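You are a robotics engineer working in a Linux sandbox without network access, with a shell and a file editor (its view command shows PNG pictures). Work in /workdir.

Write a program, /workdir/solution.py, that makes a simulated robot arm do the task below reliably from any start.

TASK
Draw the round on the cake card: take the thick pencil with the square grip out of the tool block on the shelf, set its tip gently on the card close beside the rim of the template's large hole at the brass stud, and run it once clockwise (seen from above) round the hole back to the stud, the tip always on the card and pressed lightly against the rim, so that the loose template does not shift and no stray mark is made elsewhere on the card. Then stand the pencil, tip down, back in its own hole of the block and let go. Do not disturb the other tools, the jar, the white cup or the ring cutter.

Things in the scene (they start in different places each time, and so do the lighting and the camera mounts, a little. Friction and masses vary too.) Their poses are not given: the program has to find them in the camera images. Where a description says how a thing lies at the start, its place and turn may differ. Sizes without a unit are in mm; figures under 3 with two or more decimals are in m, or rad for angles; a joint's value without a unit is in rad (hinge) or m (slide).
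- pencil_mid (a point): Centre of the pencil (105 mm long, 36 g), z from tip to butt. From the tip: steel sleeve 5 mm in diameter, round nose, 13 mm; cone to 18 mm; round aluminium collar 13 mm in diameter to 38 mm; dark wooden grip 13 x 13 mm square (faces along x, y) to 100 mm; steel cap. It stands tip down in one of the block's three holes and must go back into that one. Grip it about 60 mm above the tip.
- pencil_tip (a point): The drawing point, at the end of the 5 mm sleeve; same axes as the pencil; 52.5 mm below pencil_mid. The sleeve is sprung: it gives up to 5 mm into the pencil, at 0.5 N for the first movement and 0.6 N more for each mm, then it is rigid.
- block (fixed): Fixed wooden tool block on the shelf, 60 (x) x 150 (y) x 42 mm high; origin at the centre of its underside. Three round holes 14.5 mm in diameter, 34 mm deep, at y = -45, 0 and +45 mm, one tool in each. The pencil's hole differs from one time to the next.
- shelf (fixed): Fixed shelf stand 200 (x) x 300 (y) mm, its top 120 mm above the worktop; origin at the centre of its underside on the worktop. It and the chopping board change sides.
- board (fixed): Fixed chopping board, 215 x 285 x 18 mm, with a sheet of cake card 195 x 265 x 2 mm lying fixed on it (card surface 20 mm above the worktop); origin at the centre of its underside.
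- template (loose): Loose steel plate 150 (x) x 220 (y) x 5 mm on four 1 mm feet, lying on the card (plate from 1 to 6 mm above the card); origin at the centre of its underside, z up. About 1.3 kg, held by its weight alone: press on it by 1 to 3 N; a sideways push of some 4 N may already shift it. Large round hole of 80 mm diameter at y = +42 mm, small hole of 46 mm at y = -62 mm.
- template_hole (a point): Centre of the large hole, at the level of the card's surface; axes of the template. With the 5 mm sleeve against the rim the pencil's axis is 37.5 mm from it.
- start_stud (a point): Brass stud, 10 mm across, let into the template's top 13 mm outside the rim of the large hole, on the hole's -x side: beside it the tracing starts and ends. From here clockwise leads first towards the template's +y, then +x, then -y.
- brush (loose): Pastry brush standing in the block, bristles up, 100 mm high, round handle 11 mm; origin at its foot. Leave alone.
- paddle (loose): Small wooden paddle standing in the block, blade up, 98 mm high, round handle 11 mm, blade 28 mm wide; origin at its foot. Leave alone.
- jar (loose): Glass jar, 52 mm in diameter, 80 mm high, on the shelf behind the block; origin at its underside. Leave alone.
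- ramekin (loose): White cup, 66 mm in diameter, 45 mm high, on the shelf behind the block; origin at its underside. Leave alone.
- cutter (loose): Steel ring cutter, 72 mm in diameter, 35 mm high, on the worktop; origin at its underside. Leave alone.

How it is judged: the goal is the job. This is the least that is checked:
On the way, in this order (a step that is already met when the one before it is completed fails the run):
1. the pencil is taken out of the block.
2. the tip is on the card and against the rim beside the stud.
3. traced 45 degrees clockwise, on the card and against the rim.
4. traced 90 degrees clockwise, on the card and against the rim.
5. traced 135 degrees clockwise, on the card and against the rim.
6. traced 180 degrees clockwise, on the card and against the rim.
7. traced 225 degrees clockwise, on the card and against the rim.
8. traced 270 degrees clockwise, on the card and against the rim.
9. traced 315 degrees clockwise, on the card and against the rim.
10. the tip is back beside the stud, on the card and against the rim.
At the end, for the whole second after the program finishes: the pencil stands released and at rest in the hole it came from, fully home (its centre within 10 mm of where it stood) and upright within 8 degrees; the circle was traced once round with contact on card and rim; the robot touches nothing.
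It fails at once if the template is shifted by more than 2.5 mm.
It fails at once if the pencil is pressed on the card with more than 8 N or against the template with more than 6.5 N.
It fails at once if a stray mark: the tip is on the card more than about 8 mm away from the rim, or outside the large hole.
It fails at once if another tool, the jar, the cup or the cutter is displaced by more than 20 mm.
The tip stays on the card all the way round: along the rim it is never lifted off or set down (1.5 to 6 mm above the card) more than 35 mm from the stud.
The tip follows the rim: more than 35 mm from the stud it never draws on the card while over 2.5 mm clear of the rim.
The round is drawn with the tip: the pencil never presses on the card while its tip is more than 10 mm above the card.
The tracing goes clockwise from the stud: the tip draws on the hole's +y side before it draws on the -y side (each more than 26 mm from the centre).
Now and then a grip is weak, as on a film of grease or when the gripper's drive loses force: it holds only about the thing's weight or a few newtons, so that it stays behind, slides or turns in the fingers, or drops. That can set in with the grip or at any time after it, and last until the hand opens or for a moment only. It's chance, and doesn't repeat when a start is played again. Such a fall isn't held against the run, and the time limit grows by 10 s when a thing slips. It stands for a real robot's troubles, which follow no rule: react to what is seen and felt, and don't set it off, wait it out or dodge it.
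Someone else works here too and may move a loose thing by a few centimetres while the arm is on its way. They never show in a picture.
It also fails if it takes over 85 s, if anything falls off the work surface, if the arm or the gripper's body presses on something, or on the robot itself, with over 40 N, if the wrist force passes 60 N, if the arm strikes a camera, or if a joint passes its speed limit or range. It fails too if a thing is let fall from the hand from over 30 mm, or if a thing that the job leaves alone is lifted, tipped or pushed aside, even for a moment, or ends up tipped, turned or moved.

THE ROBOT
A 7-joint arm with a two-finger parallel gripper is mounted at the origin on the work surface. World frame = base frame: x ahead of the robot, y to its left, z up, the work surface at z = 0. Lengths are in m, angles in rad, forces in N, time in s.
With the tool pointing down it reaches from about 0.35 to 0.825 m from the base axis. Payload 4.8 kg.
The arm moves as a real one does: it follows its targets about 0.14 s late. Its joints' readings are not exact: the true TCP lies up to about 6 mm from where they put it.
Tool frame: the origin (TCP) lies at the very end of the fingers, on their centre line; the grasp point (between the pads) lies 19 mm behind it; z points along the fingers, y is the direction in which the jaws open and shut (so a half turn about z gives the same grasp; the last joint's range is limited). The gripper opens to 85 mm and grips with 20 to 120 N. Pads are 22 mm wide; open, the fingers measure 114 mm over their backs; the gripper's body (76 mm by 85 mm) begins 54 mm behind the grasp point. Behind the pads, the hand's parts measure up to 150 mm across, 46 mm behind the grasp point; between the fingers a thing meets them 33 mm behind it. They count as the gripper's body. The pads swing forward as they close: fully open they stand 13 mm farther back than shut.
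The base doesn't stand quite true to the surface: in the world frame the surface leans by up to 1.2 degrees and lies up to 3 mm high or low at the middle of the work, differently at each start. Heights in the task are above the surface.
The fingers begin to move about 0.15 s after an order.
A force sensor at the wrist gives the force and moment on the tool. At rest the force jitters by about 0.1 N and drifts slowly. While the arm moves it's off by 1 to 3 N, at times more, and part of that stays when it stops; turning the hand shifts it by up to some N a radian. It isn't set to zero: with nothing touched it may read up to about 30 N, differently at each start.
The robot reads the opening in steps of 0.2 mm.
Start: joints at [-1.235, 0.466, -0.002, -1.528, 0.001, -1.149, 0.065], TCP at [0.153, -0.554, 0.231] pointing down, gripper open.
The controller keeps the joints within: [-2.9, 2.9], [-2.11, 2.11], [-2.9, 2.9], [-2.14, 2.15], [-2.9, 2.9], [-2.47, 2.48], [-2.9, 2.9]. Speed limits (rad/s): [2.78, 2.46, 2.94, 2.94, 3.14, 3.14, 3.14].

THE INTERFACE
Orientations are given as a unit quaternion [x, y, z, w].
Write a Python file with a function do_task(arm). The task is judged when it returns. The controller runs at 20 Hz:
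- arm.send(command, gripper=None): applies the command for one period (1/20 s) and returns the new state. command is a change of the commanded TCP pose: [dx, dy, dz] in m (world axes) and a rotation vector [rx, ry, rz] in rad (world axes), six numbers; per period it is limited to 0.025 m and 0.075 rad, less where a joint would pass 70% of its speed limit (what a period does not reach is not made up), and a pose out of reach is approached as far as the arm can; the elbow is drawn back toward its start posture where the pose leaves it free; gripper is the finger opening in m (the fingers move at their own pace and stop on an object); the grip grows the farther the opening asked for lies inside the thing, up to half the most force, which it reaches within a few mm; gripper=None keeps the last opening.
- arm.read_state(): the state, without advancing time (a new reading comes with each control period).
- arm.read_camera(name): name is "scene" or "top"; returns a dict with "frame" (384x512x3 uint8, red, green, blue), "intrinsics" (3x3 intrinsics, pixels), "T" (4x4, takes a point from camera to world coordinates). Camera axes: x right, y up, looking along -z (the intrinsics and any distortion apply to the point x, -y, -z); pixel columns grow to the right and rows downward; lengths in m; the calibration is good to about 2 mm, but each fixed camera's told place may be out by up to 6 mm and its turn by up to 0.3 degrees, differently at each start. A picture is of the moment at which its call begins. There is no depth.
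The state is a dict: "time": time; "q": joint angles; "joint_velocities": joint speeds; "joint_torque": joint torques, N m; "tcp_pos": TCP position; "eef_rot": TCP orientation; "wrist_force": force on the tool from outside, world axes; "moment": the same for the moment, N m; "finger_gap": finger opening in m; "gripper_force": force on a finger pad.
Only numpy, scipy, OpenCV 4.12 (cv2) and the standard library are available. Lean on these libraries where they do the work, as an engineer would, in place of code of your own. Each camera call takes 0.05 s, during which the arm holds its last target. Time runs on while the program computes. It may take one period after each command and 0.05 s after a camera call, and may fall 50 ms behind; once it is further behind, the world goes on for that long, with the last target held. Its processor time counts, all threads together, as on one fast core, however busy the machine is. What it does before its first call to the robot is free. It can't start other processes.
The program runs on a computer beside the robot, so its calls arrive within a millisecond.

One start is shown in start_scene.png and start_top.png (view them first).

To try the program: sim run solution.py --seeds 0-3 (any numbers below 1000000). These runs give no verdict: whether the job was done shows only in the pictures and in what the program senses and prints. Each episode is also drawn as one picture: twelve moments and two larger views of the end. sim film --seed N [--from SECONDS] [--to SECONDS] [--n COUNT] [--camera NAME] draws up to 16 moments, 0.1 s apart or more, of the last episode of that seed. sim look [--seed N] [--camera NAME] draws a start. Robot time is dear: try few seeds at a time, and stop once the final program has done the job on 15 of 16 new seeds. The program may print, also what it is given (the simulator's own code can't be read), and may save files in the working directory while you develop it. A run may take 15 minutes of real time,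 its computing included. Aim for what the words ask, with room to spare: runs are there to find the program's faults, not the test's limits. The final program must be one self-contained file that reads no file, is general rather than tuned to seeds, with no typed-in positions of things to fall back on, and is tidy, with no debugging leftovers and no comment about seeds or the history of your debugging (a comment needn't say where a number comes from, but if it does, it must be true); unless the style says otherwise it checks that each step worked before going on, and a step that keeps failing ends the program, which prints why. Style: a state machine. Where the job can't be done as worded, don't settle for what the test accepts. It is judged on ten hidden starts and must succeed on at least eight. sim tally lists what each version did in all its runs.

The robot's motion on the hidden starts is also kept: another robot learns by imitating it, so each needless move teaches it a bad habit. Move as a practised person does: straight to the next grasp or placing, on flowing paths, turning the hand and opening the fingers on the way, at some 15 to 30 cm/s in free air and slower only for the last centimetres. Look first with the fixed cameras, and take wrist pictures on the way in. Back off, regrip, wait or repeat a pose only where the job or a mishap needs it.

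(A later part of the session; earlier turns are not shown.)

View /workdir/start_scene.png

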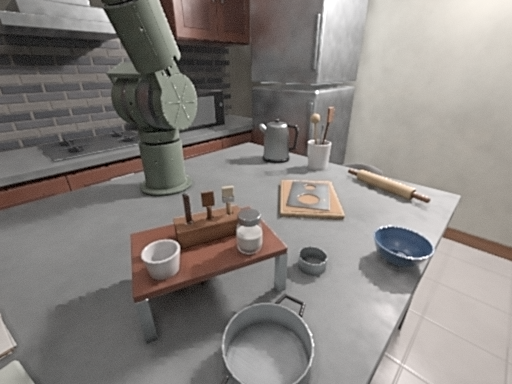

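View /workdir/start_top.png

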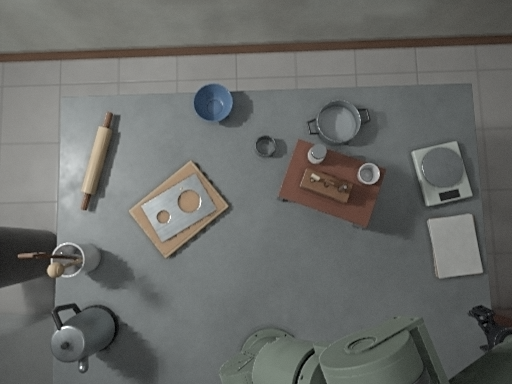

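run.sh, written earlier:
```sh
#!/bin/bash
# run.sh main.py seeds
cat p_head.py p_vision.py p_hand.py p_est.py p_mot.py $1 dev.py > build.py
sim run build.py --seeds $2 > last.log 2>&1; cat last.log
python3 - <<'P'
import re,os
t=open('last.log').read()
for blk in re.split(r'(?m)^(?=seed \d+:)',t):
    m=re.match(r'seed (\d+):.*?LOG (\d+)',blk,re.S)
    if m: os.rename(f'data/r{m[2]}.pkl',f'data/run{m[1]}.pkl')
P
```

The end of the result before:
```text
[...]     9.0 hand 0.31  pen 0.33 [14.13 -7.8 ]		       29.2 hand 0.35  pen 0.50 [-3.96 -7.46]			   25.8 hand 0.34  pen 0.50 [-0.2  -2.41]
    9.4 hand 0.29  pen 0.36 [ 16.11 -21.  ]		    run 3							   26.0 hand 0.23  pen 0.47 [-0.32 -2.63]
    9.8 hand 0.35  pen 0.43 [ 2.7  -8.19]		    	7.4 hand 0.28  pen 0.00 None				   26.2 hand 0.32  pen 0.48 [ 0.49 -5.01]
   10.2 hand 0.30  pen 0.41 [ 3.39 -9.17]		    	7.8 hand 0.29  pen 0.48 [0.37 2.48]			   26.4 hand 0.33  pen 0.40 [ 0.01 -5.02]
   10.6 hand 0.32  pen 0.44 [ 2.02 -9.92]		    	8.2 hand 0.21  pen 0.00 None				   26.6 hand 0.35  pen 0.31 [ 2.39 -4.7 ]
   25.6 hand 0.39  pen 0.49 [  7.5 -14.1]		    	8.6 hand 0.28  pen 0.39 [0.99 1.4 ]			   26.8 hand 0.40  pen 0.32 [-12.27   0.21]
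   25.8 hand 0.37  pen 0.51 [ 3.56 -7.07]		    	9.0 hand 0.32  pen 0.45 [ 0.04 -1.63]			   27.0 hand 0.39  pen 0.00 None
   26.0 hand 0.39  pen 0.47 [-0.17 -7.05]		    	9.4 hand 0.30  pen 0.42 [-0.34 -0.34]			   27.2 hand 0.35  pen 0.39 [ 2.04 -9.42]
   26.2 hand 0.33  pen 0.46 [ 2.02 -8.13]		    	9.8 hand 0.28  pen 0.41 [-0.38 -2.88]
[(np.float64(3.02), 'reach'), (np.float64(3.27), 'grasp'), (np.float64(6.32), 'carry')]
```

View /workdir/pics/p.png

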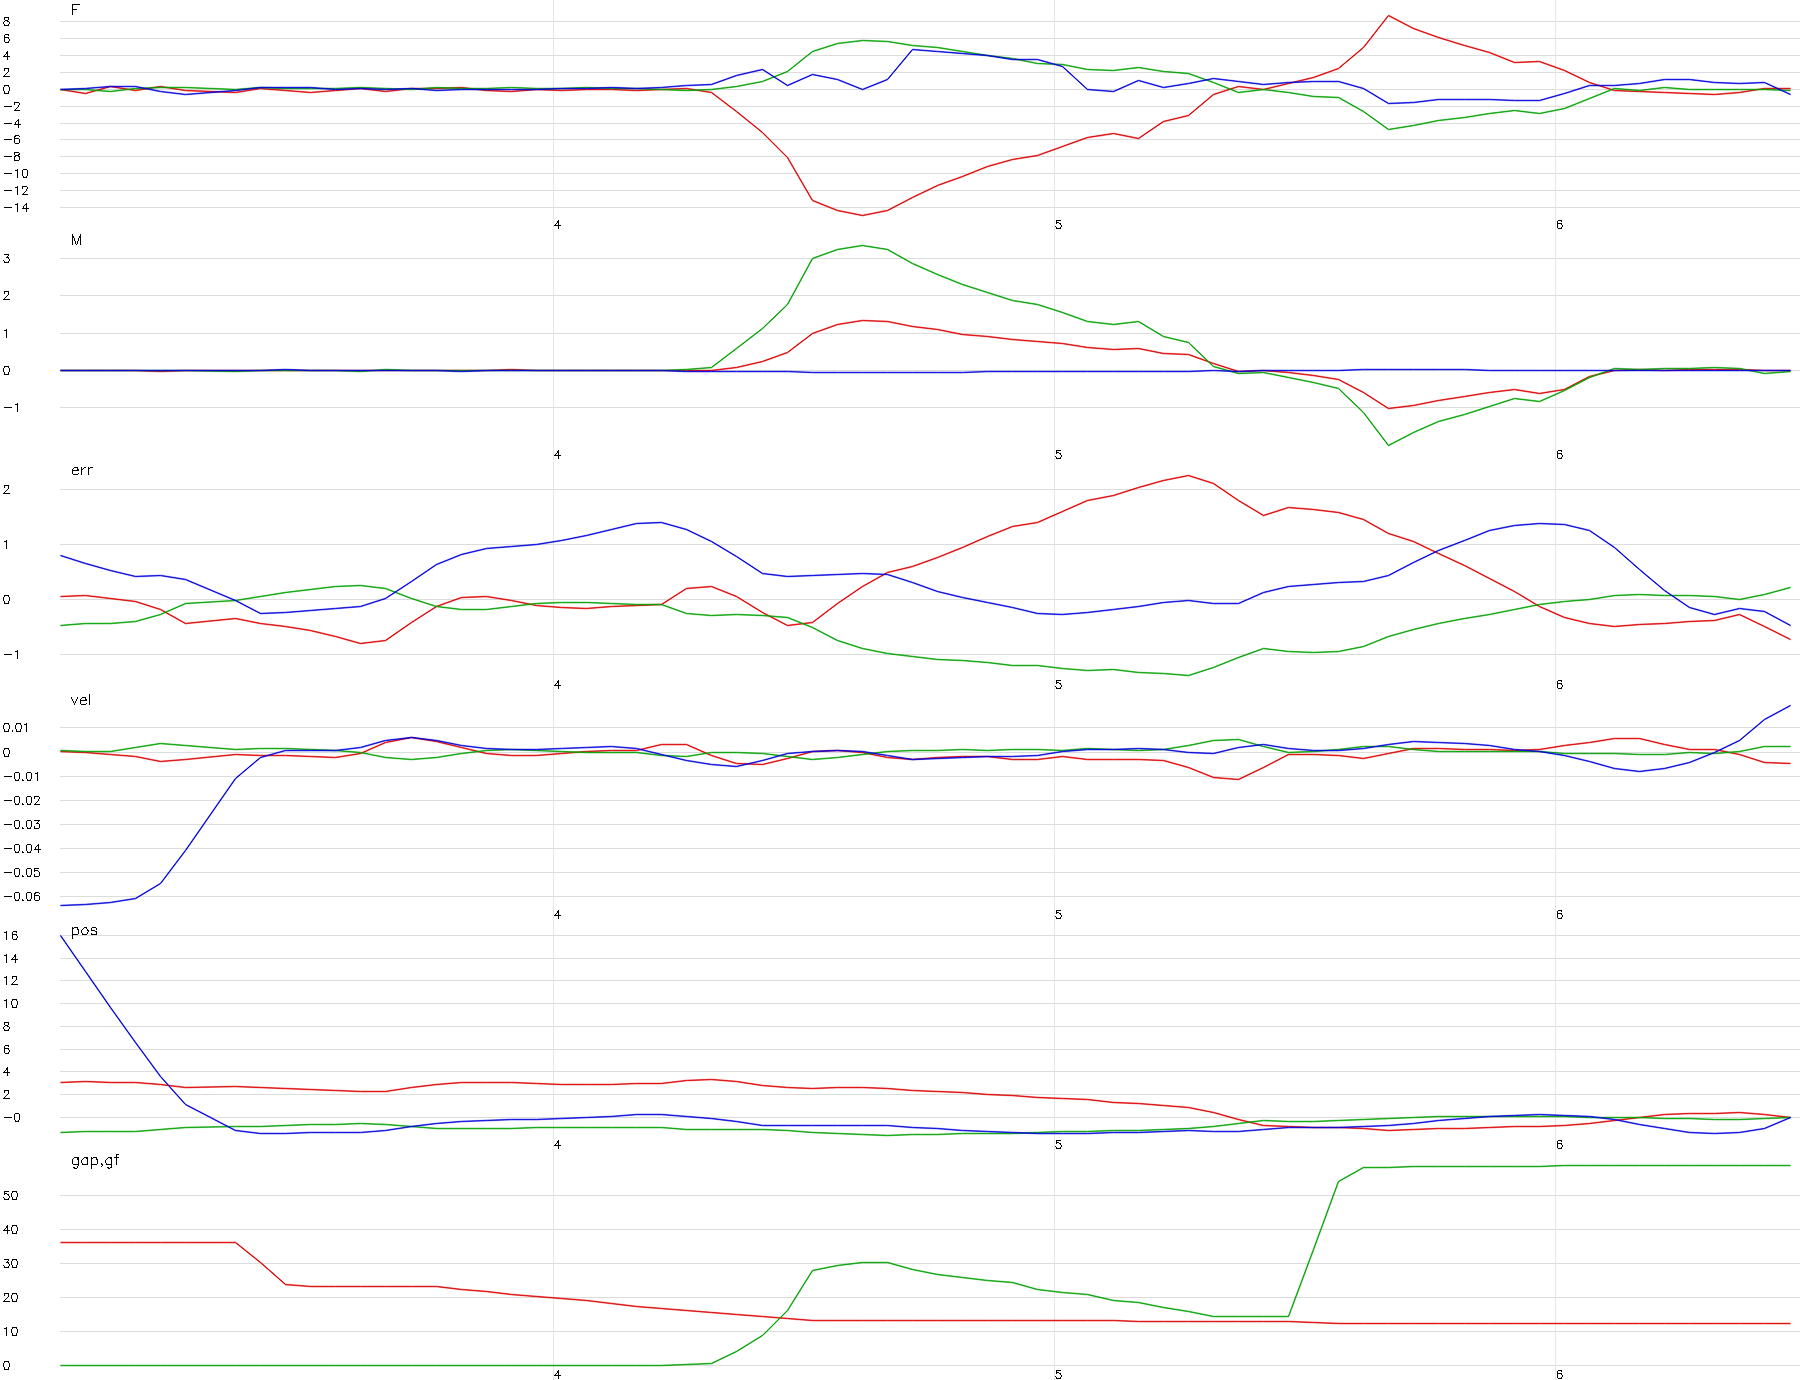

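```bash
cd /workdir; python3 - <<'E'
s=open('p_hand.py').read()
s=s.replace("def match_shape(view, parts, reach, empty=None, hidden=()):","def match_shape(view, parts, reach, empty=None, unused=(), covered=()):")
s=s.replace("    empty is the same view without the shape; no outline is expected within the hidden parts.\n","    empty is the same view without the shape. The shape's outline within the unused parts, and\n    the picture within the covered parts, do not count.\n")
s=s.replace("silhouette(view, hidden,","silhouette(view, unused,")
s=s.replace("    score = cv2.matchTemplate(edges","    cover = silhouette(view, covered, corner - reach, end - corner + 2 * reach)\n    edges *= 1 - cv2.dilate(cover, np.ones((3, 3)))[..., None]\n    score = cv2.matchTemplate(edges")
a=s.index("def match_shaft_end")
s=s[:a]+'''def match_shaft_end(view, place, frame, reach, hand):
    """Find the lower end of the pencil's dark grip near a place; frame's z points to the tip."""
    half = PENCIL_WIDTH / 2
    shaft = slab(half, (-half, 0), (half, 0), (-half, -0.03), (half, -0.03))
    across = np.cross(place - view.pos, frame[:, 2])
    across *= 0.03 / np.linalg.norm(across)
    upper = np.array([place + side * across - up * frame[:, 2] for side in (-1, 1) for up in (0.008, 0.08)])
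    return match_shape(view, [shaft @ frame.T + place], reach, unused=[upper], covered=hand)
'''
open('p_hand.py','w').write(s)

s=open('p_est.py').read()
s=s.replace('''        "tip": [0.01, 0.0004, 0.01],
''','''        "pencil": [0.005, 0.0004, 0.01, 0.015],   # its shift along the tool's axes and its swing
''')
s=s.replace('''    def forget(self, name):
        part = self.index[name]
        self.errors[part] = self.cov[part] = self.cov[:, part] = 0
        self.cov[part, part] = np.diag(np.square(self.SPREAD[name]))
''','''    def forget(self, name):
        part = self.index[name]
        self.errors[part] = self.cov[part] = self.cov[:, part] = 0
        self.doubt(name, self.SPREAD[name])

    def doubt(self, name, spread):
        self.cov[self.index[name], self.index[name]] += np.diag(np.square(spread))
''')
a=s.index("    def on_hand"); b=s.index("    def as_seen")
s=s[:a]+'''    def on_hand(self, state, offset):
        place = state["tcp_pos"] + hand_frame(state) @ offset
        matrix = np.zeros((3, len(self.errors)))
        matrix[:, self.index["joints"]] = arm_jacobian(state["q"], place)[:3]
        return place, matrix

    def in_fingers(self, height):
        """The point of the held pencil at this height above its tip, in the tool frame."""
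        along = GRIP_HEIGHT - height
        matrix = np.zeros((3, len(self.errors)))
        matrix[:, self.index["pencil"]] = np.c_[np.eye(3), [along + PAD_DEPTH, 0, 0]]
        return np.array([0, 0, along]), matrix

    def on_pencil(self, state, height):
        offset, play = self.in_fingers(height)
        place, matrix = self.on_hand(state, offset)
        return place, matrix + hand_frame(state) @ play

'''+s[b:]
s+='''

class Sight:
    """What the cameras have shown of the things, the hand and the held pencil."""

    def __init__(self, top, scene):
        self.survey = survey = Survey()
        self.empty = {"top": top, "scene": scene}
        self.template_seen, self.stray_sight = {}, None
        self.shelf, self.template = find_shelf(top), find_template(top)
        self.block = None if self.shelf is None else find_block(top, self.shelf)
        self.socket = None if self.block is None else find_socket(top, self.block)
        self.complete = self.socket is not None and self.template is not None
        if not self.complete:
            return
        shelf = survey.on_worktop("shelf", at_height(self.shelf, SHELF_TOP))
        survey.saw(top, shelf, top.project(shelf[0]), 0.25)
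        mouth = survey.on_worktop("socket", at_height(self.socket, BLOCK_TOP))
        survey.saw(top, mouth, top.project(mouth[0]), NZ["mouth"])
        self.see_template(top)
        self.see_template(scene)
        pose = fit_shelf(scene, np.r_[survey.place(survey.as_seen(scene, shelf))[:2], self.shelf[2]])
        if pose is not None:
            survey.saw(scene, shelf, scene.project(at_height(pose, SHELF_TOP)), NZ["shelf"])

    def socket_point(self, height):
        return self.survey.on_worktop("socket", self.socket + height * UP)

    def hole_point(self, radius, height):
        """A point in the large hole, this far from its centre towards the stud."""
        place = at_height(self.template, CARD + height) - radius * heading(self.template[2])
        return self.survey.on_worktop("hole", place)

    def tip(self):
        return self.survey.place(self.survey.in_fingers(0.0))

    def see_template(self, view):
        """Take in a sight of the template, which someone may have moved."""
        pose = find_template(view, self.template)
        if pose is None:
            return
        before = self.template_seen.get(view.name)
        if before is not None:
            DBG(tmove=(pose - before) * [1e3, 1e3, 57], cam=view.name)
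            if np.linalg.norm(pose[:2] - before[:2]) < 0.005:
                return
            print("the template has been moved")
            self.template_seen.clear()
            self.survey.forget("hole")
        if not self.template_seen:
            self.template = pose
        self.template_seen[view.name] = pose
        self.survey.saw(view, self.survey.on_worktop("hole", at_height(self.template, PLATE_MID)),
                        view.project(at_height(pose, PLATE_MID)), NZ["hole"])

    def hand_parts(self, view, state):
        place = self.survey.place(self.survey.as_seen(view, self.survey.on_hand(state, HAND_MIDDLE)))
        frame = hand_frame(state)
        return place, [(part - HAND_MIDDLE) @ frame.T + place for part in hand_shape(state["finger_gap"])]

    def see_hand(self, view, state):
        place, parts = self.hand_parts(view, state)
        shift, score = match_shape(view, parts, 7, self.empty[view.name])
        DBG(cam=view.name, q=score)
        if score > 0.23:
            self.survey.saw(view, self.survey.on_hand(state, HAND_MIDDLE), view.project(place) + shift, NZ[view.name])

    def gripped(self, state):
        """Take in that the pencil, just gripped, stands on the floor of its hole."""
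        self.survey.forget("pencil")
        self.stray_sight = None
        for height, noise in ((0.0, [0.001, 0.001, 0.0005]), (BLOCK_TOP - SOCKET_FLOOR, [0.0008, 0.0008, 1.0])):
            self.survey.coincide(self.survey.on_pencil(state, height), self.socket_point(height), noise)

    def see_pencil(self, view, state):
        """Take in a sight of the held pencil; True if it is seen to have slipped in the fingers."""
        survey, frame = self.survey, hand_frame(state)
        point = survey.on_pencil(state, SHAFT_END)
        place = survey.place(survey.as_seen(view, point))
        slope = view.pixel_jacobian(place)
        reach = int(0.028 * np.linalg.norm(slope[1]))
        shift, score = match_shaft_end(view, place, frame, reach, self.hand_parts(view, state)[1])
        DBG(pen=score, sh=np.zeros(2) if shift is None else np.linalg.solve(slope @ frame[:, [0, 2]], shift) * 1e3)
        if score < NZ["pq"]:
            return False
        if survey.saw(view, point, view.project(place) + shift, NZ["pen"]):
            self.stray_sight = None
            return False
        earlier, self.stray_sight = self.stray_sight, shift / np.linalg.norm(slope[1])
        if earlier is None or np.linalg.norm(earlier - self.stray_sight) > 0.004:
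            return False
        self.slipped()
        survey.saw(view, point, view.project(place) + shift, NZ["pen"])
        return True

    def slipped(self):
        self.stray_sight = None
        self.survey.doubt("pencil", [0.002, 0.0, 0.012, 0.15])

NZ = dict(mouth=0.4, shelf=0.7, hole=0.25, top=0.5, scene=0.7, pen=0.7, pq=0.4)
'''
open('p_est.py','w').write(s)
s=open('p_head.py').read()
s=s.replace("PENCIL_LENGTH, PENCIL_WIDTH = 0.105, 0.013\n",'''PENCIL_LENGTH, PENCIL_WIDTH, SHAFT_END = 0.105, 0.013, 0.038

GRIP_HEIGHT = 0.059        # finger ends above the tip; much lower and the butt meets the knuckles
PAD_DEPTH = 0.019          # middle of the pads behind the TCP
HAND_MIDDLE = np.array([0, 0, -0.08])
UP = np.array([0.0, 0.0, 1.0])
''')
open('p_head.py','w').write(s)
s=open('p_vision.py').read()
s=s.replace("def box_distance",'''def at_height(pose, height):
    return np.r_[pose[:2], height]


def heading(angle):
    return np.array([np.cos(angle), np.sin(angle), 0.0])


def box_distance''')
open('p_vision.py','w').write(s)
s=open('p_mot.py').read().replace("UP = np.array([0.0, 0.0, 1.0])\n",""); open('p_mot.py','w').write(s)
E
sed -i "s/'mot','main')/'mot')/" lib.py
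cat > replay.py <<'E'
exec(open('lib.py').read())
_print=print
def replay(L,verbose=False):
    P=L['pics']; S=L['steps']; si=Sight(View(P[0][1],'top'),View(P[1][1],'scene')); out={}
    sg=[s for s in S if s['tag']=='carry'][0]; sg=S[[s['time'] for s in S].index(sg['time'])-1]; done=False
    td=[s for s in S if s['tag']=='find_rim']
    if not td: return None
    for name,shot,s,tag in P[2:]:
        if s['time']>td[0]['time']: break
        v=View(shot,name); dbg.clear()
        if tag=='carry' and not done:
            sv=si.survey; pre=hand_frame(sg).T@(sv.place(si.socket_point(0))-sv.place(sv.on_hand(sg,np.array([0,0,GRIP_HEIGHT])))); si.gripped(sg); done=True
        if tag!='grasp': si.see_hand(v,s)
        if tag=='carry' and name=='scene' and s['time']>sg['time']+1.2 and si.see_pencil(v,s): print('SLIP?')
        if tag!='reach': si.see_template(v)
        if verbose: print('%.1f'%s['time'],dbg)
    sv=si.survey; T=[s for s in S if s['tag']=='trace']; c=sv.place(si.hole_point(0,0))
    tips=np.array([sv.place(sv.on_pencil(s,0)) for s in T[10:]])-c
    ax=np.array([hand_frame(s)[:,2] for s in T[10:]]); n=tips*[1,1,0]; n/=np.linalg.norm(n,axis=1)[:,None]
    r=np.linalg.norm(tips[:,:2],axis=1)+np.maximum(-(ax*n).sum(1),0)*.0035-.0377
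    x=np.linalg.lstsq(np.c_[n[:,:2]],r,rcond=None)[0]; o=-heading(si.template[2])[:2]
    z=np.mean([sv.place(sv.on_pencil(s,0))[2]-sv.place(si.hole_point(.0375,0))[2] for s in T[:30]])+.002
    tip=sv.errors[sv.index['pencil']]
    return np.r_[pre*1e3,x@o*1e3,np.cross(np.r_[o,0],np.r_[x,0])[2]*1e3,r[:8].mean()*1e3,z*1e3,tip[:3]*1e3,np.degrees(tip[3])]
if __name__=='__main__':
    R=[]
    print('grasp x,y,z | centre radial, along | first radial | z | pencil x,y,z,swing')
    for n in sys.argv[1].split(','):
        r=replay(load(n),'v' in sys.argv); print(n,r)
        if r is not None: R.append(r)
    print('mean',np.mean(R,0),'\nstd ',np.std(R,0))
E
python3 replay.py 1,2,3,4
```

```text
grasp x,y,z | centre radial, along | first radial | z | pencil x,y,z,swing
1 [ 0.67 -3.62 -3.99 -0.13 -0.44  0.31  2.    1.89 -0.02 -6.94  0.07]
2 [-0.47 -1.33 -2.07  0.99 -0.38  1.61  0.8  -0.3  -0.05 -5.84 -0.09]
3 [ 1.53 -3.04 -4.49 -0.32 -0.84  0.19  2.4   0.76 -0.04 -1.51 -0.02]
4 [ 0.55 -1.33 -2.69 -0.64 -0.95  0.07  5.57  0.55 -0.08 -5.95  0.02]
mean [ 0.57 -2.33 -3.31 -0.03 -0.65  0.54  2.69  0.73 -0.05 -5.06 -0.01] 
std  [0.71 1.02 0.97 0.61 0.25 0.62 1.77 0.78 0.02 2.1  0.06]
```

```bash
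cd /workdir; python3 - <<'E'
s=open('p_mot.py').read()
s=s.replace("SENSOR_TO_TCP = 0.2\n","SENSOR_TO_TCP = 0.2\nHAND_MOMENT = 1.0          # N m that the hand's weight would put on the sensor if held level\n")
s=s.replace('''        self.wrenches.append(np.r_[self.state["wrist_force"], self.state["moment"]])
''','''        weight = HAND_MOMENT * np.cross(hand_frame(self.state)[:, 2], -UP)
        self.wrenches.append(np.r_[self.state["wrist_force"], self.state["moment"] - weight])
''')
s=s.replace('''    def loaded(self):''','''    def halt(self):
        (t0, *before), (t1, *last) = self.trail[-2], self.trail[-1]
        step = np.subtract(last, before) * PERIOD / (t1 - t0)
        for share in (0.8, 0.6, 0.4, 0.2, 0.0):
            self.step(self.pos + share * step)

    def loaded(self):''')
open('p_mot.py','w').write(s)
s=open('p_est.py').read()
s=s.replace("        self.template_seen, self.stray_sight = {}, None\n","        self.template_seen, self.stray_sight, self.before_slip = {}, None, None\n")
s=s.replace('''        self.survey.forget("pencil")
        self.stray_sight = None
''','''        self.survey.forget("pencil")
        self.stray_sight = self.before_slip = None
''')
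s=s.replace('''    def tip(self):
        return self.survey.place(self.survey.in_fingers(0.0))
''','''    def in_fingers(self, height):
        return self.survey.place(self.survey.in_fingers(height))

    def slip(self):
        """How far the tip has moved in the tool frame, and the pencil has swung, since the grip."""
        if self.before_slip is None:
            return np.zeros(3), 0.0
        change = self.survey.errors - self.before_slip
        return self.survey.in_fingers(0.0)[1] @ change, change[self.survey.index["pencil"]][3]

    def pencil_stands(self, view):
        """Whether the pencil's place in the block looks as it did at the start."""
        foot = self.survey.place(self.survey.as_seen(view, self.socket_point(0.0)))
        across = np.cross(foot - view.pos, UP)
        strip = (foot + np.linspace(0.045, 0.095, 20)[:, None, None] * UP
                 + np.linspace(-0.013, 0.013, 13)[:, None] * across / np.linalg.norm(across))
        now, then = (np.log(sample(v.green, v.project(strip)) + 25).mean(0) for v in (view, self.empty[view.name]))
        DBG(stands=np.corrcoef(now, then)[0, 1])
        return np.corrcoef(now, then)[0, 1] > 0.6
''')
s=s.replace('''    def slipped(self):
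        self.stray_sight = None
''','''    def slipped(self):
        self.stray_sight = None
        if self.before_slip is None:
            self.before_slip = self.survey.errors.copy()
''')
open('p_est.py','w').write(s)
E
cat > p_main.py <<'E'


# ---------------------------------------------------------------- the job

OPEN_GAP = 0.036
FIRM_GRIP = 30.0           # N on a pad
CARRY_HEIGHT = 0.25        # of the tip, clear of the other tools
NIB = 0.006                # height above the tip at which the sleeve meets the rim
HOVER = 0.014              # of the tip above the card, where the feeling starts
CLEARANCE = 0.002          # between sleeve and rim on the way down
RIM_FORCE, RIM_STIFFNESS = 1.9, 5500.0
CARD_FORCE, SLEEVE_PRELOAD, SLEEVE_RATE = 1.7, 0.5, 600.0
TRACE_SPEED = 0.024
MAX_TRIES = 4


class Failure(Exception):
    """The job cannot go on."""


class Slipped(Exception):
    """The pencil is in the fingers, but not held as it was."""


class Dropped(Exception):
    """The fingers are empty."""


class Job:
    """The state machine: each state is a method that returns the next state."""

    def __init__(self, arm):
        self.robot = Robot(arm)
        self.drawn = False

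    def run(self):
        state, tries = self.look, collections.Counter()
        while state:
            _tag[0] = state.__name__
            tries[state] += 1
            if tries[state] > MAX_TRIES:
                raise Failure(f"the step '{state.__name__}' keeps failing")
            try:
                state = state()
            except Slipped as why:
                print(f"{state.__name__}: {why}; taking the pencil back for a new grip")
                state = self.break_off
            except Dropped:
                print(f"{state.__name__}: the pencil has left the fingers")
                state = self.look_for_pencil

    # ---- helpers

    def tcp_for(self, point, offset, rot):
        """The TCP reading at which a point of the tool frame is truly at a surveyed point."""
        state, survey = self.robot.state, self.sight.survey
        now = survey.place(survey.on_hand(state, np.zeros(3)))
        return state["tcp_pos"] + survey.place(point) - now - rot.apply(offset)

    def check_held(self):
        if self.robot.state["finger_gap"] < PENCIL_WIDTH - 0.005:
            raise Dropped

    def check_firm(self):
        self.check_held()
        if self.robot.state["gripper_force"] < FIRM_GRIP:
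            raise Slipped("the grip has lost its force")

    def travel(self, route, goal, gap=None, watch=None, check=None):
        """Follow a route whose end keeps to the pose goal(); watch(time left) may offer a look."""
        robot = self.robot
        start_rot = robot.rot
        shift, clock, last = np.zeros(3), 0.0, robot.arm.read_state()["time"] - PERIOD
        for count in itertools.count(1):
            now, left = robot.arm.read_state()["time"], route.duration - clock
            pos, rot = goal()
            miss = pos - route.points[-1] - shift
            if clock >= route.free_from:
                shift += limited(0.3 * miss, 0.003)
            pace = np.clip(2 - np.linalg.norm(miss) / 0.005, 0, 1) if route.free_from <= clock and left < 1 else 1
            clock, last = clock + pace * min(now - last, 2 * PERIOD), now
            look = watch and count % 3 == 0 and watch(left)
            share = smoothstep((clock - route.free_from) / (0.75 * (route.duration - route.free_from)))
            rot = Rotation.from_rotvec((rot * start_rot.inv()).as_rotvec() * share) * start_rot
            rot = Rotation.from_rotvec(limited((rot * robot.rot.inv()).as_rotvec(), 0.05)) * robot.rot
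            # A picture holds the target for a period, so the step before it goes half a period ahead.
            robot.step(route.at(clock + (PERIOD / 2 if look else 0)) + shift, rot, gap)
            if left < 0.4:
                robot.settle_trim()
            if check:
                check()
            if look:
                look()
            if clock >= route.duration:
                return

    def shelf_exit(self, start, end):
        """The first point on the line from start to end that is well clear of the shelf."""
        line = np.linspace(start, end, 50)
        local = turned(line - at_height(self.sight.shelf, 0), -self.sight.shelf[2])
        clear = box_distance(local[:, 0], local[:, 1], SHELF_SIZE) > 0.05
        return line[np.argmax(clear)] if clear.any() else None

    def nib_target(self):
        return self.robot.pos + self.robot.rot.apply(self.nib)

    def nib_reading(self):
        return self.robot.state["tcp_pos"] + hand_frame(self.robot.state) @ self.nib

    def nib_force(self, samples=3):
        return self.robot.force(self.nib[2], samples)

    def move_nib(self, place):
        """Move the nib, leaning the hand on just so far that no joint stops or turns back."""
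        robot = self.robot
        self.velocity = (place - self.nib_target()) / PERIOD
        rot = Rotation.from_rotvec(limited(robot.rolling_turn(self.nib_reading(), self.velocity), 0.008)) * robot.rot
        robot.step(place - rot.apply(self.nib), rot)
        self.check_held()

    def glide_nib(self, velocity):
        self.move_nib(self.nib_target() + (self.velocity + velocity) / 2 * PERIOD)

    def press_speed(self):
        """Vertical speed that eases the tip towards the drawing force."""
        self.press_level += np.clip(self.nib_force()[2] - CARD_FORCE, -1.5, 1.5) / SLEEVE_RATE * 0.025
        return np.clip(3 * (self.press_level - self.nib_target()[2]), -0.003, 0.003)

    # ---- states

    def look(self):
        self.sight = Sight(self.robot.look("top")[0], self.robot.look("scene")[0])
        if not self.sight.complete:
            print("the pencil or the template was not found")
            return self.look
        self.upright = pointing_down(self.sight.block[2])
        return self.reach

    def reach(self):
        """Bring the open fingers down round the pencil, watching the hand on the way."""
        robot, sight = self.robot, self.sight
        cameras = itertools.cycle(("top", "scene"))

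        def goal():
            return self.tcp_for(sight.socket_point(GRIP_HEIGHT), np.zeros(3), self.upright), self.upright

        def look():
            name = next(cameras)
            sight.see_hand(*robot.look(name if robot.pos[1] > -0.05 else "scene"))

        end = goal()[0]
        if np.linalg.norm((end - robot.pos)[:2]) < 0.015:
            self.travel(Route([robot.pos, end], [], last=(0.055, 0.06)), goal, OPEN_GAP)
            return self.grasp
        above = end + 0.1 * UP
        middle = at_height((robot.pos + above) / 2, above[2])
        middle[:2] *= max(1.0, 0.47 / np.linalg.norm(middle[:2]))
        route = Route([robot.pos, middle, above, end], [(0.3, 0.3), (0.06, 0.035)], last=(0.055, 0.06))
        self.travel(route, goal, OPEN_GAP, lambda left: 0.5 < left < 2.6 and look)
        return self.grasp

    def grasp(self):
        """Close slowly, giving way sideways so that both pads meet the pencil where it stands."""
        robot = self.robot
        jaw = self.upright.apply([0, 1, 0])
        gap = PENCIL_WIDTH + 0.009
        robot.step(gap=gap)
        self.sight.see_template(robot.look("top")[0])
        for count in range(70):
            if count == 6:
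                robot.tare()
            push = robot.force(0.0) @ jaw if count >= 6 else 0.0
            if count >= 3 and abs(push) < 2:
                gap = max(gap - (0.0005 if robot.state["gripper_force"] < 10 else 0.004), 0)
            give = np.sign(push) * np.clip((abs(push) - 0.5) * 1.5e-4, 0, 2e-4)
            robot.step(robot.pos + jaw * give, gap=gap)
            if gap == 0 and robot.state["gripper_force"] > 1.5 * FIRM_GRIP and abs(push) < 3:
                break
        if abs(robot.state["finger_gap"] - PENCIL_WIDTH) > 0.002 or robot.state["gripper_force"] < FIRM_GRIP:
            print("grasp: the pencil is not held firmly by its flats")
            return self.release
        self.home = robot.state["tcp_pos"].copy()
        self.sight.gripped(robot.state)
        return self.carry

    def drawing_start(self):
        """The pose from which the tip is lowered beside the stud, leaning back for the stroke."""
        x, y, _ = self.sight.template
        lean = np.radians([-9.5, -7.0, 0] if y > 0 else [-4.0, -9.0, 0])
        rot = Rotation.from_rotvec(turned(lean, np.arctan2(y, x))) * self.upright
        spot = self.sight.hole_point(TRACE_RADIUS - CLEARANCE, HOVER + NIB)
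        return self.tcp_for(spot, self.sight.in_fingers(NIB), rot), rot

    def carry(self):
        """Draw the pencil out and take it to the stud, watching it and the template."""
        robot, sight = self.robot, self.sight
        cameras = itertools.cycle(("top", "scene"))

        def look():
            hidden = robot.pos[1] < -0.05 and sight.template[1] < 0
            view, state = robot.look("scene" if hidden else next(cameras))
            sight.see_hand(view, state)
            sight.see_template(view)
            away = np.linalg.norm((state["tcp_pos"] - self.home)[:2]) > 0.06
            if view.name == "scene" and away and sight.see_pencil(view, state):
                raise Slipped("the pencil has moved in the fingers")

        end = self.drawing_start()[0]
        high = at_height(robot.pos, self.home[2] + CARRY_HEIGHT - SOCKET_FLOOR)
        route = Route([robot.pos, high, self.shelf_exit(high, at_height(end, high[2])), end + 0.07 * UP, end],
                      [(0.03, 0.08), (0.1, 0.1), (0.1, 0.04)],
                      first=(0.045, 0.07), last=(0.02, 0.035), end_speed=0.01)
        self.travel(route, self.drawing_start, check=self.check_firm,
                    watch=lambda left: 0.2 < left < route.duration - 1.0 and look)
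        return self.touch_down

    def touch_down(self):
        """Lower the tip until the card presses the sleeve in, giving way to the rim."""
        robot = self.robot
        self.nib = self.sight.in_fingers(NIB)
        self.stud_angle = self.sight.template[2] + np.pi
        out = heading(self.stud_angle)
        self.aimed = self.nib_target() - HOVER * UP
        self.velocity = -0.01 * UP
        for count in itertools.count():
            height = self.nib_target()[2] - self.aimed[2]
            if height < -0.011:
                raise Slipped("the card was not felt")
            if count == 8:
                robot.tare()
            force = self.nib_force() if count >= 8 else np.zeros(3)
            if force[2] > 0.8:
                self.press_level = self.nib_reading()[2] - (CARD_FORCE - force[2]) / SLEEVE_RATE + 0.0003
                print("card err %.1f" % ((self.press_level + .002 - self.aimed[2]) * 1e3))
                return self.find_rim
            robot.settle_trim()
            self.glide_nib(-UP * np.interp(height, (0.002, 0.008), (0.0055, 0.01))
                           - out * np.clip((-force @ out - 0.5) * 0.003, 0, 0.006))
            self.check_firm()

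    def find_rim(self):
        """Slide outwards until the push back is more than the card's friction."""
        out = heading(self.stud_angle)
        while (self.nib_target() - self.aimed) @ out < CLEARANCE + 0.005:
            force = self.nib_force(4)
            if -force @ out > 0.5 + 0.5 * max(force[2], 1.0):
                print("rim err %.1f" % (((self.nib_reading() - self.aimed) @ out - CLEARANCE) * 1e3))
                return self.trace
            self.glide_nib(0.002 * out + self.press_speed() * UP)
            self.check_firm()
        raise Slipped("the rim was not felt")

    def trace(self):
        """Run round the rim, refining the circle from the force with a small Kalman filter."""
        robot = self.robot
        angle, speed = self.stud_angle, 0.0
        out = heading(angle)
        squeeze = RIM_FORCE / RIM_STIFFNESS
        circle = np.r_[(self.nib_target() - (TRACE_RADIUS + squeeze) * out)[:2], TRACE_RADIUS]
        first, level = circle.copy(), self.press_level
        along = np.r_[-out[1], out[0], 0]
        cov = 0.0012 ** 2 * np.outer(along, along) + 1e-4 ** 2 * np.eye(3)
        while (done := self.stud_angle - angle) < 2 * np.pi + np.radians(4):
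            offset = (robot.due_pos() + self.nib_reading() - robot.state["tcp_pos"])[:2] - circle[:2]
            out = np.r_[offset / np.linalg.norm(offset), 0]
            force = self.nib_force()
            push = -force @ out
            row = np.r_[out[:2], 1]
            cov = cov + np.diag([3.5e-5, 3.5e-5, 2e-5]) ** 2
            gain = cov @ row / (row @ cov @ row + 2e-4 ** 2)
            circle = circle + gain * (np.linalg.norm(offset) - push / RIM_STIFFNESS - circle[2])
            cov = cov - np.outer(gain, row @ cov)
            if np.linalg.norm(circle - first) > 0.008 or abs(self.press_level - level) > 0.008:
                raise Slipped("the pencil gives way in the fingers")
            in_touch = push > 0.4 and force[2] > 0.4
            wanted = min(TRACE_SPEED, 0.007 + 0.04 * done) if in_touch else 0.003
            speed += np.clip(wanted - speed, -0.08 * PERIOD, 0.025 * PERIOD)
            angle -= speed * PERIOD / TRACE_RADIUS
            height = self.nib_target()[2] + self.press_speed() * PERIOD
            DBG(push=push, press=force[2], circle=(circle - first) * 1e3, deg=np.degrees(done), lev=(self.press_level - level) * 1e3)
            self.move_nib(at_height(circle, height) + (circle[2] + squeeze) * heading(angle))
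        print("centre err along %.1f" % ((circle - first) @ along * 1e3), (circle - first) * 1e3)
        self.drawn = True
        for k in range(1, 7):
            self.glide_nib(speed * (1 - k / 6) * heading(angle - np.pi / 2) - 0.008 * heading(angle) + 0.004 * k * UP)
        return self.carry_back

    def break_off(self):
        self.robot.halt()
        if self.sight.before_slip is None:
            self.sight.slipped()
        return self.carry_back

    def seated_pose(self):
        """The pose of the grip, changed by as much as the pencil has slipped since."""
        shift, swing = self.sight.slip()
        tip = self.sight.in_fingers(0.0)
        rot = self.upright * Rotation.from_euler("y", -np.clip(swing, -0.25, 0.25))
        return self.home + self.upright.apply(tip - shift) - rot.apply(tip), rot

    def carry_back(self):
        """Bring the tip to the mouth of its hole, watching how the pencil sits in the fingers."""
        robot, sight = self.robot, self.sight
        depth = BLOCK_TOP - SOCKET_FLOOR

        def goal():
            pos, rot = self.seated_pose()
            return pos + (depth + 0.008) * UP, rot

        def look():
            view, state = robot.look("scene")
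            if sight.see_pencil(view, state):
                print("carry_back: the pencil has moved in the fingers", sight.slip())

        end = goal()[0]
        if np.linalg.norm((robot.pos - self.home)[:2]) < 0.01:
            if robot.pos[2] < end[2]:
                return self.insert
            route = Route([robot.pos, end], [], last=(0.015, 0.04), end_speed=0.035)
        else:
            high = at_height(end, self.seated_pose()[0][2] + CARRY_HEIGHT - SOCKET_FLOOR)
            edge = self.shelf_exit(high, at_height(robot.pos, high[2]))
            if edge is None or robot.pos[2] > high[2] - 0.08:
                way, roundings = [at_height(robot.pos, high[2]), high], [(0.01, 0.02), (0.08, 0.03)]
            else:
                way, roundings = [robot.pos + 0.07 * UP, edge, high], [(0.045, 0.1), (0.1, 0.1), (0.08, 0.03)]
            route = Route([robot.pos, *way, end], roundings, first=(0.01, TRAVEL_SPEED),
                          last=(0.015, 0.04), start_speed=0.02, end_speed=0.035)
        self.travel(route, goal, check=self.check_held, watch=lambda left: 1.0 < left < route.duration - 0.6 and look)
        return self.insert

    def insert(self):
        """Lower the pencil into its hole, giving way sideways, until the tip stands on the floor."""
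        robot = self.robot
        floor = self.seated_pose()[0][2]
        if robot.pos[2] > floor + BLOCK_TOP - SOCKET_FLOOR:
            robot.tare()
        while (height := robot.pos[2] - floor) > -0.008:
            force = robot.force(0.035, 3)
            side = force * [1, 1, 0]
            push = np.linalg.norm(side)
            if height < 0.01 and force[2] > (1.1 if height < 0.004 else 2.5) + 0.5 * push:
                print("seated %.1f" % (height * 1e3), force, (robot.pos - self.home) * 1e3)
                break
            if force[2] > 5 + push:
                print("insert: the pencil has missed its hole")
                return self.back_off
            speed = np.clip(height * 3, 0.008, 0.035) * np.clip(2 - push / 3, 0.1, 1)
            robot.step(robot.pos - UP * speed * PERIOD + limited(side, min(max(push - 1, 0) * 6e-5, 3e-4)))
            if robot.state["finger_gap"] < PENCIL_WIDTH - 0.005:
                break
        return self.release

    def back_off(self):
        """Lift the pencil clear of the block and look again at how it sits in the fingers."""
        robot = self.robot
        pose = robot.pos + 0.09 * UP, robot.rot
        self.travel(Route([robot.pos, pose[0]], []), lambda: pose, check=self.check_held)
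        self.sight.slipped()
        for _ in range(3):
            robot.step()
            self.sight.see_pencil(*robot.look("scene"))
        return self.carry_back

    def release(self):
        robot = self.robot
        for _ in range(20):
            robot.step(gap=OPEN_GAP)
            if robot.state["finger_gap"] > OPEN_GAP - 0.008:
                return self.withdraw if self.drawn else self.reach
        print("release: the fingers have not opened")
        return self.release

    def withdraw(self):
        robot = self.robot
        pose = at_height(robot.pos, self.home[2] + 0.08), robot.rot
        self.travel(Route([robot.pos, pose[0]], [], first=(0.03, 0.1)), lambda: pose)
        for _ in range(3):
            robot.step()
        if not self.sight.pencil_stands(robot.look("scene")[0]):
            raise Failure("the pencil is not seen standing in its hole")
        print("the round is drawn and the pencil is back in its hole")
        return None

    def look_for_pencil(self):
        """After a loss: go on if the pencil has stayed in, or fallen back into, its hole."""
        robot = self.robot
        over_hole = np.linalg.norm((robot.state["tcp_pos"] - self.home)[:2]) < 0.005
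        robot.halt()
        if over_hole or self.sight.pencil_stands(robot.look("scene")[0]):
            return self.release
        raise Failure("the pencil has fallen and no longer stands in the block")


def do_task(arm):
    try:
        Job(arm).run()
    except Failure as why:
        print("giving up:", why)
E
./run.sh p_main.py 5-10 | grep -v drawn,; python3 tr.py 5 6 7 8 9 10; python3 replay.py 5,6,7,8,9,10
```

View /workdir/pics/p.png

```text
seed 5: ran (31.78 s, 0.08 s of it while the program computed)
  peaks (forces smoothed over 0.04 s; joint_speed as a share of its limit): {'wrist_N': 12.3, 'joint_speed': 0.34}
  printed:
    card err 2.2
    rim err 0.3
    centre err along -1.3 [ 1.24141053  1.4183115  -0.33407746]
    seated -2.4 [0.48829524 0.13011678 1.55146502] [ 0.          0.         -2.36802206]
    the round is drawn and the pencil is back in its hole
    LOG 40994373
seed 6: ran (34.23 s, 0.07 s of it while the program computed)
  peaks (forces smoothed over 0.04 s; joint_speed as a share of its limit): {'wrist_N': 6.56, 'joint_speed': 0.28}
  printed:
    card err 2.0
    rim err 3.3
    centre err along -1.1 [ 1.58253912  0.84928434 -0.36631251]
    seated -2.0 [0.04827513 0.08938639 1.27492511] [ 0.          0.         -1.96802206]
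    the round is drawn and the pencil is back in its hole
    LOG 45571152
seed 7: ran (31.72 s, 0.07 s of it while the program computed)
  peaks (forces smoothed over 0.04 s; joint_speed as a share of its limit): {'wrist_N': 8.08, 'joint_speed': 0.31}
  printed:
    card err 2.3
    rim err 1.5
    centre err along -0.2 [ 1.97108435  0.32248326 -0.39927898]
    seated -3.2 [-0.85722433  0.79343121  1.82462089] [-0.00571581  0.00521126 -3.16802206]
    the round is drawn and the pencil is back in its hole
    LOG 38384993
seed 8: stopped at 30.96 s: the arm or the gripper's body pressed on something with over 40 N (arm upper2 on shelf_c4) (30.96 s, 0.08 s of it while the program computed)
  peaks (forces smoothed over 0.04 s; joint_speed as a share of its limit): {'wrist_N': 7.13, 'joint_speed': 0.46}
  printed:
    card err 3.8
    rim err 3.2
    LOG 44077904
seed 9: ran (32.77 s, 0.07 s of it while the program computed)
  peaks (forces smoothed over 0.04 s; joint_speed as a share of its limit): {'wrist_N': 17.17, 'joint_speed': 0.39}
  printed:
    card err 1.7
    rim err 2.0
    centre err along 0.8 [ 1.29180848 -0.63077036 -0.31929121]
    seated -1.6 [0.07192189 0.22859425 1.43558472] [ 0.56905072  0.12876132 -1.55005782]
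    the round is drawn and the pencil is back in its hole
    LOG 42800793
seed 10: ran (33.26 s, 0.06 s of it while the program computed)
  peaks (forces smoothed over 0.04 s; joint_speed as a share of its limit): {'wrist_N': 5.15, 'joint_speed': 0.28}
  printed:
    card err 4.2
    rim err 1.3
    centre err along -0.7 [ 1.95495214  0.25290864 -0.49395612]
    seated -2.4 [-0.77384589 -0.53064116  1.7858838 ] [-0.38482825 -0.2516711  -2.36802206]
    the round is drawn and the pencil is back in its hole
    LOG 45474180
6 run
5 push min/5/50/95/max [0.29 0.48 2.09 3.21 3.58] press [1.03 1.57 2.17] latmax 4.72 tilt 14.4
6 push min/5/50/95/max [0.3  0.76 1.92 3.07 3.59] press [0.89 1.61 2.34] latmax 4.23 tilt 12.3
7 push min/5/50/95/max [0.39 0.66 1.95 3.33 3.89] press [0.95 1.62 2.5 ] latmax 4.13 tilt 13.0
8 push min/5/50/95/max [-2.55 -1.82  0.82  4.    7.19] press [-0.13  1.63  2.71] latmax 7.15 tilt 10.2
9 push min/5/50/95/max [0.54 0.93 2.06 2.94 3.3 ] press [0.92 1.67 2.49] latmax 3.55 tilt 12.2
10 push min/5/50/95/max [0.48 0.82 1.86 3.37 3.82] press [0.53 1.7  2.47] latmax 4.62 tilt 10.4
grasp x,y,z | centre radial, along | first radial | z | pencil x,y,z,swing
5 [-1.24 -0.79  0.13 -1.05  0.41 -0.45  2.84 -0.58  0.04 -1.45 -0.17]
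6 [-0.11 -0.02  0.47  2.47 -0.96  2.94  1.58  1.43  0.01 -1.87 -0.04]
7 [-0.71 -0.09  0.46  0.32  0.85  0.94  1.7  -0.71 -0.03  1.05 -0.14]
8 [ 0.66 -0.26  0.38  2.58  0.82  2.17  3.74  1.74 -0.01 -1.1   0.01]
9 [ 0.   -4.21  0.68  1.12  1.45  1.29  1.54  1.75  0.01 -1.59  0.06]
10 [-0.3   0.35  0.31 -0.05 -0.14  0.59  4.41  1.61  0.06 -2.45 -0.15]
mean [-0.28 -0.84  0.4   0.9   0.4   1.24  2.63  0.87  0.01 -1.23 -0.07] 
std  [0.59 1.55 0.16 1.31 0.78 1.09 1.13 1.08 0.03 1.1  0.09]
```

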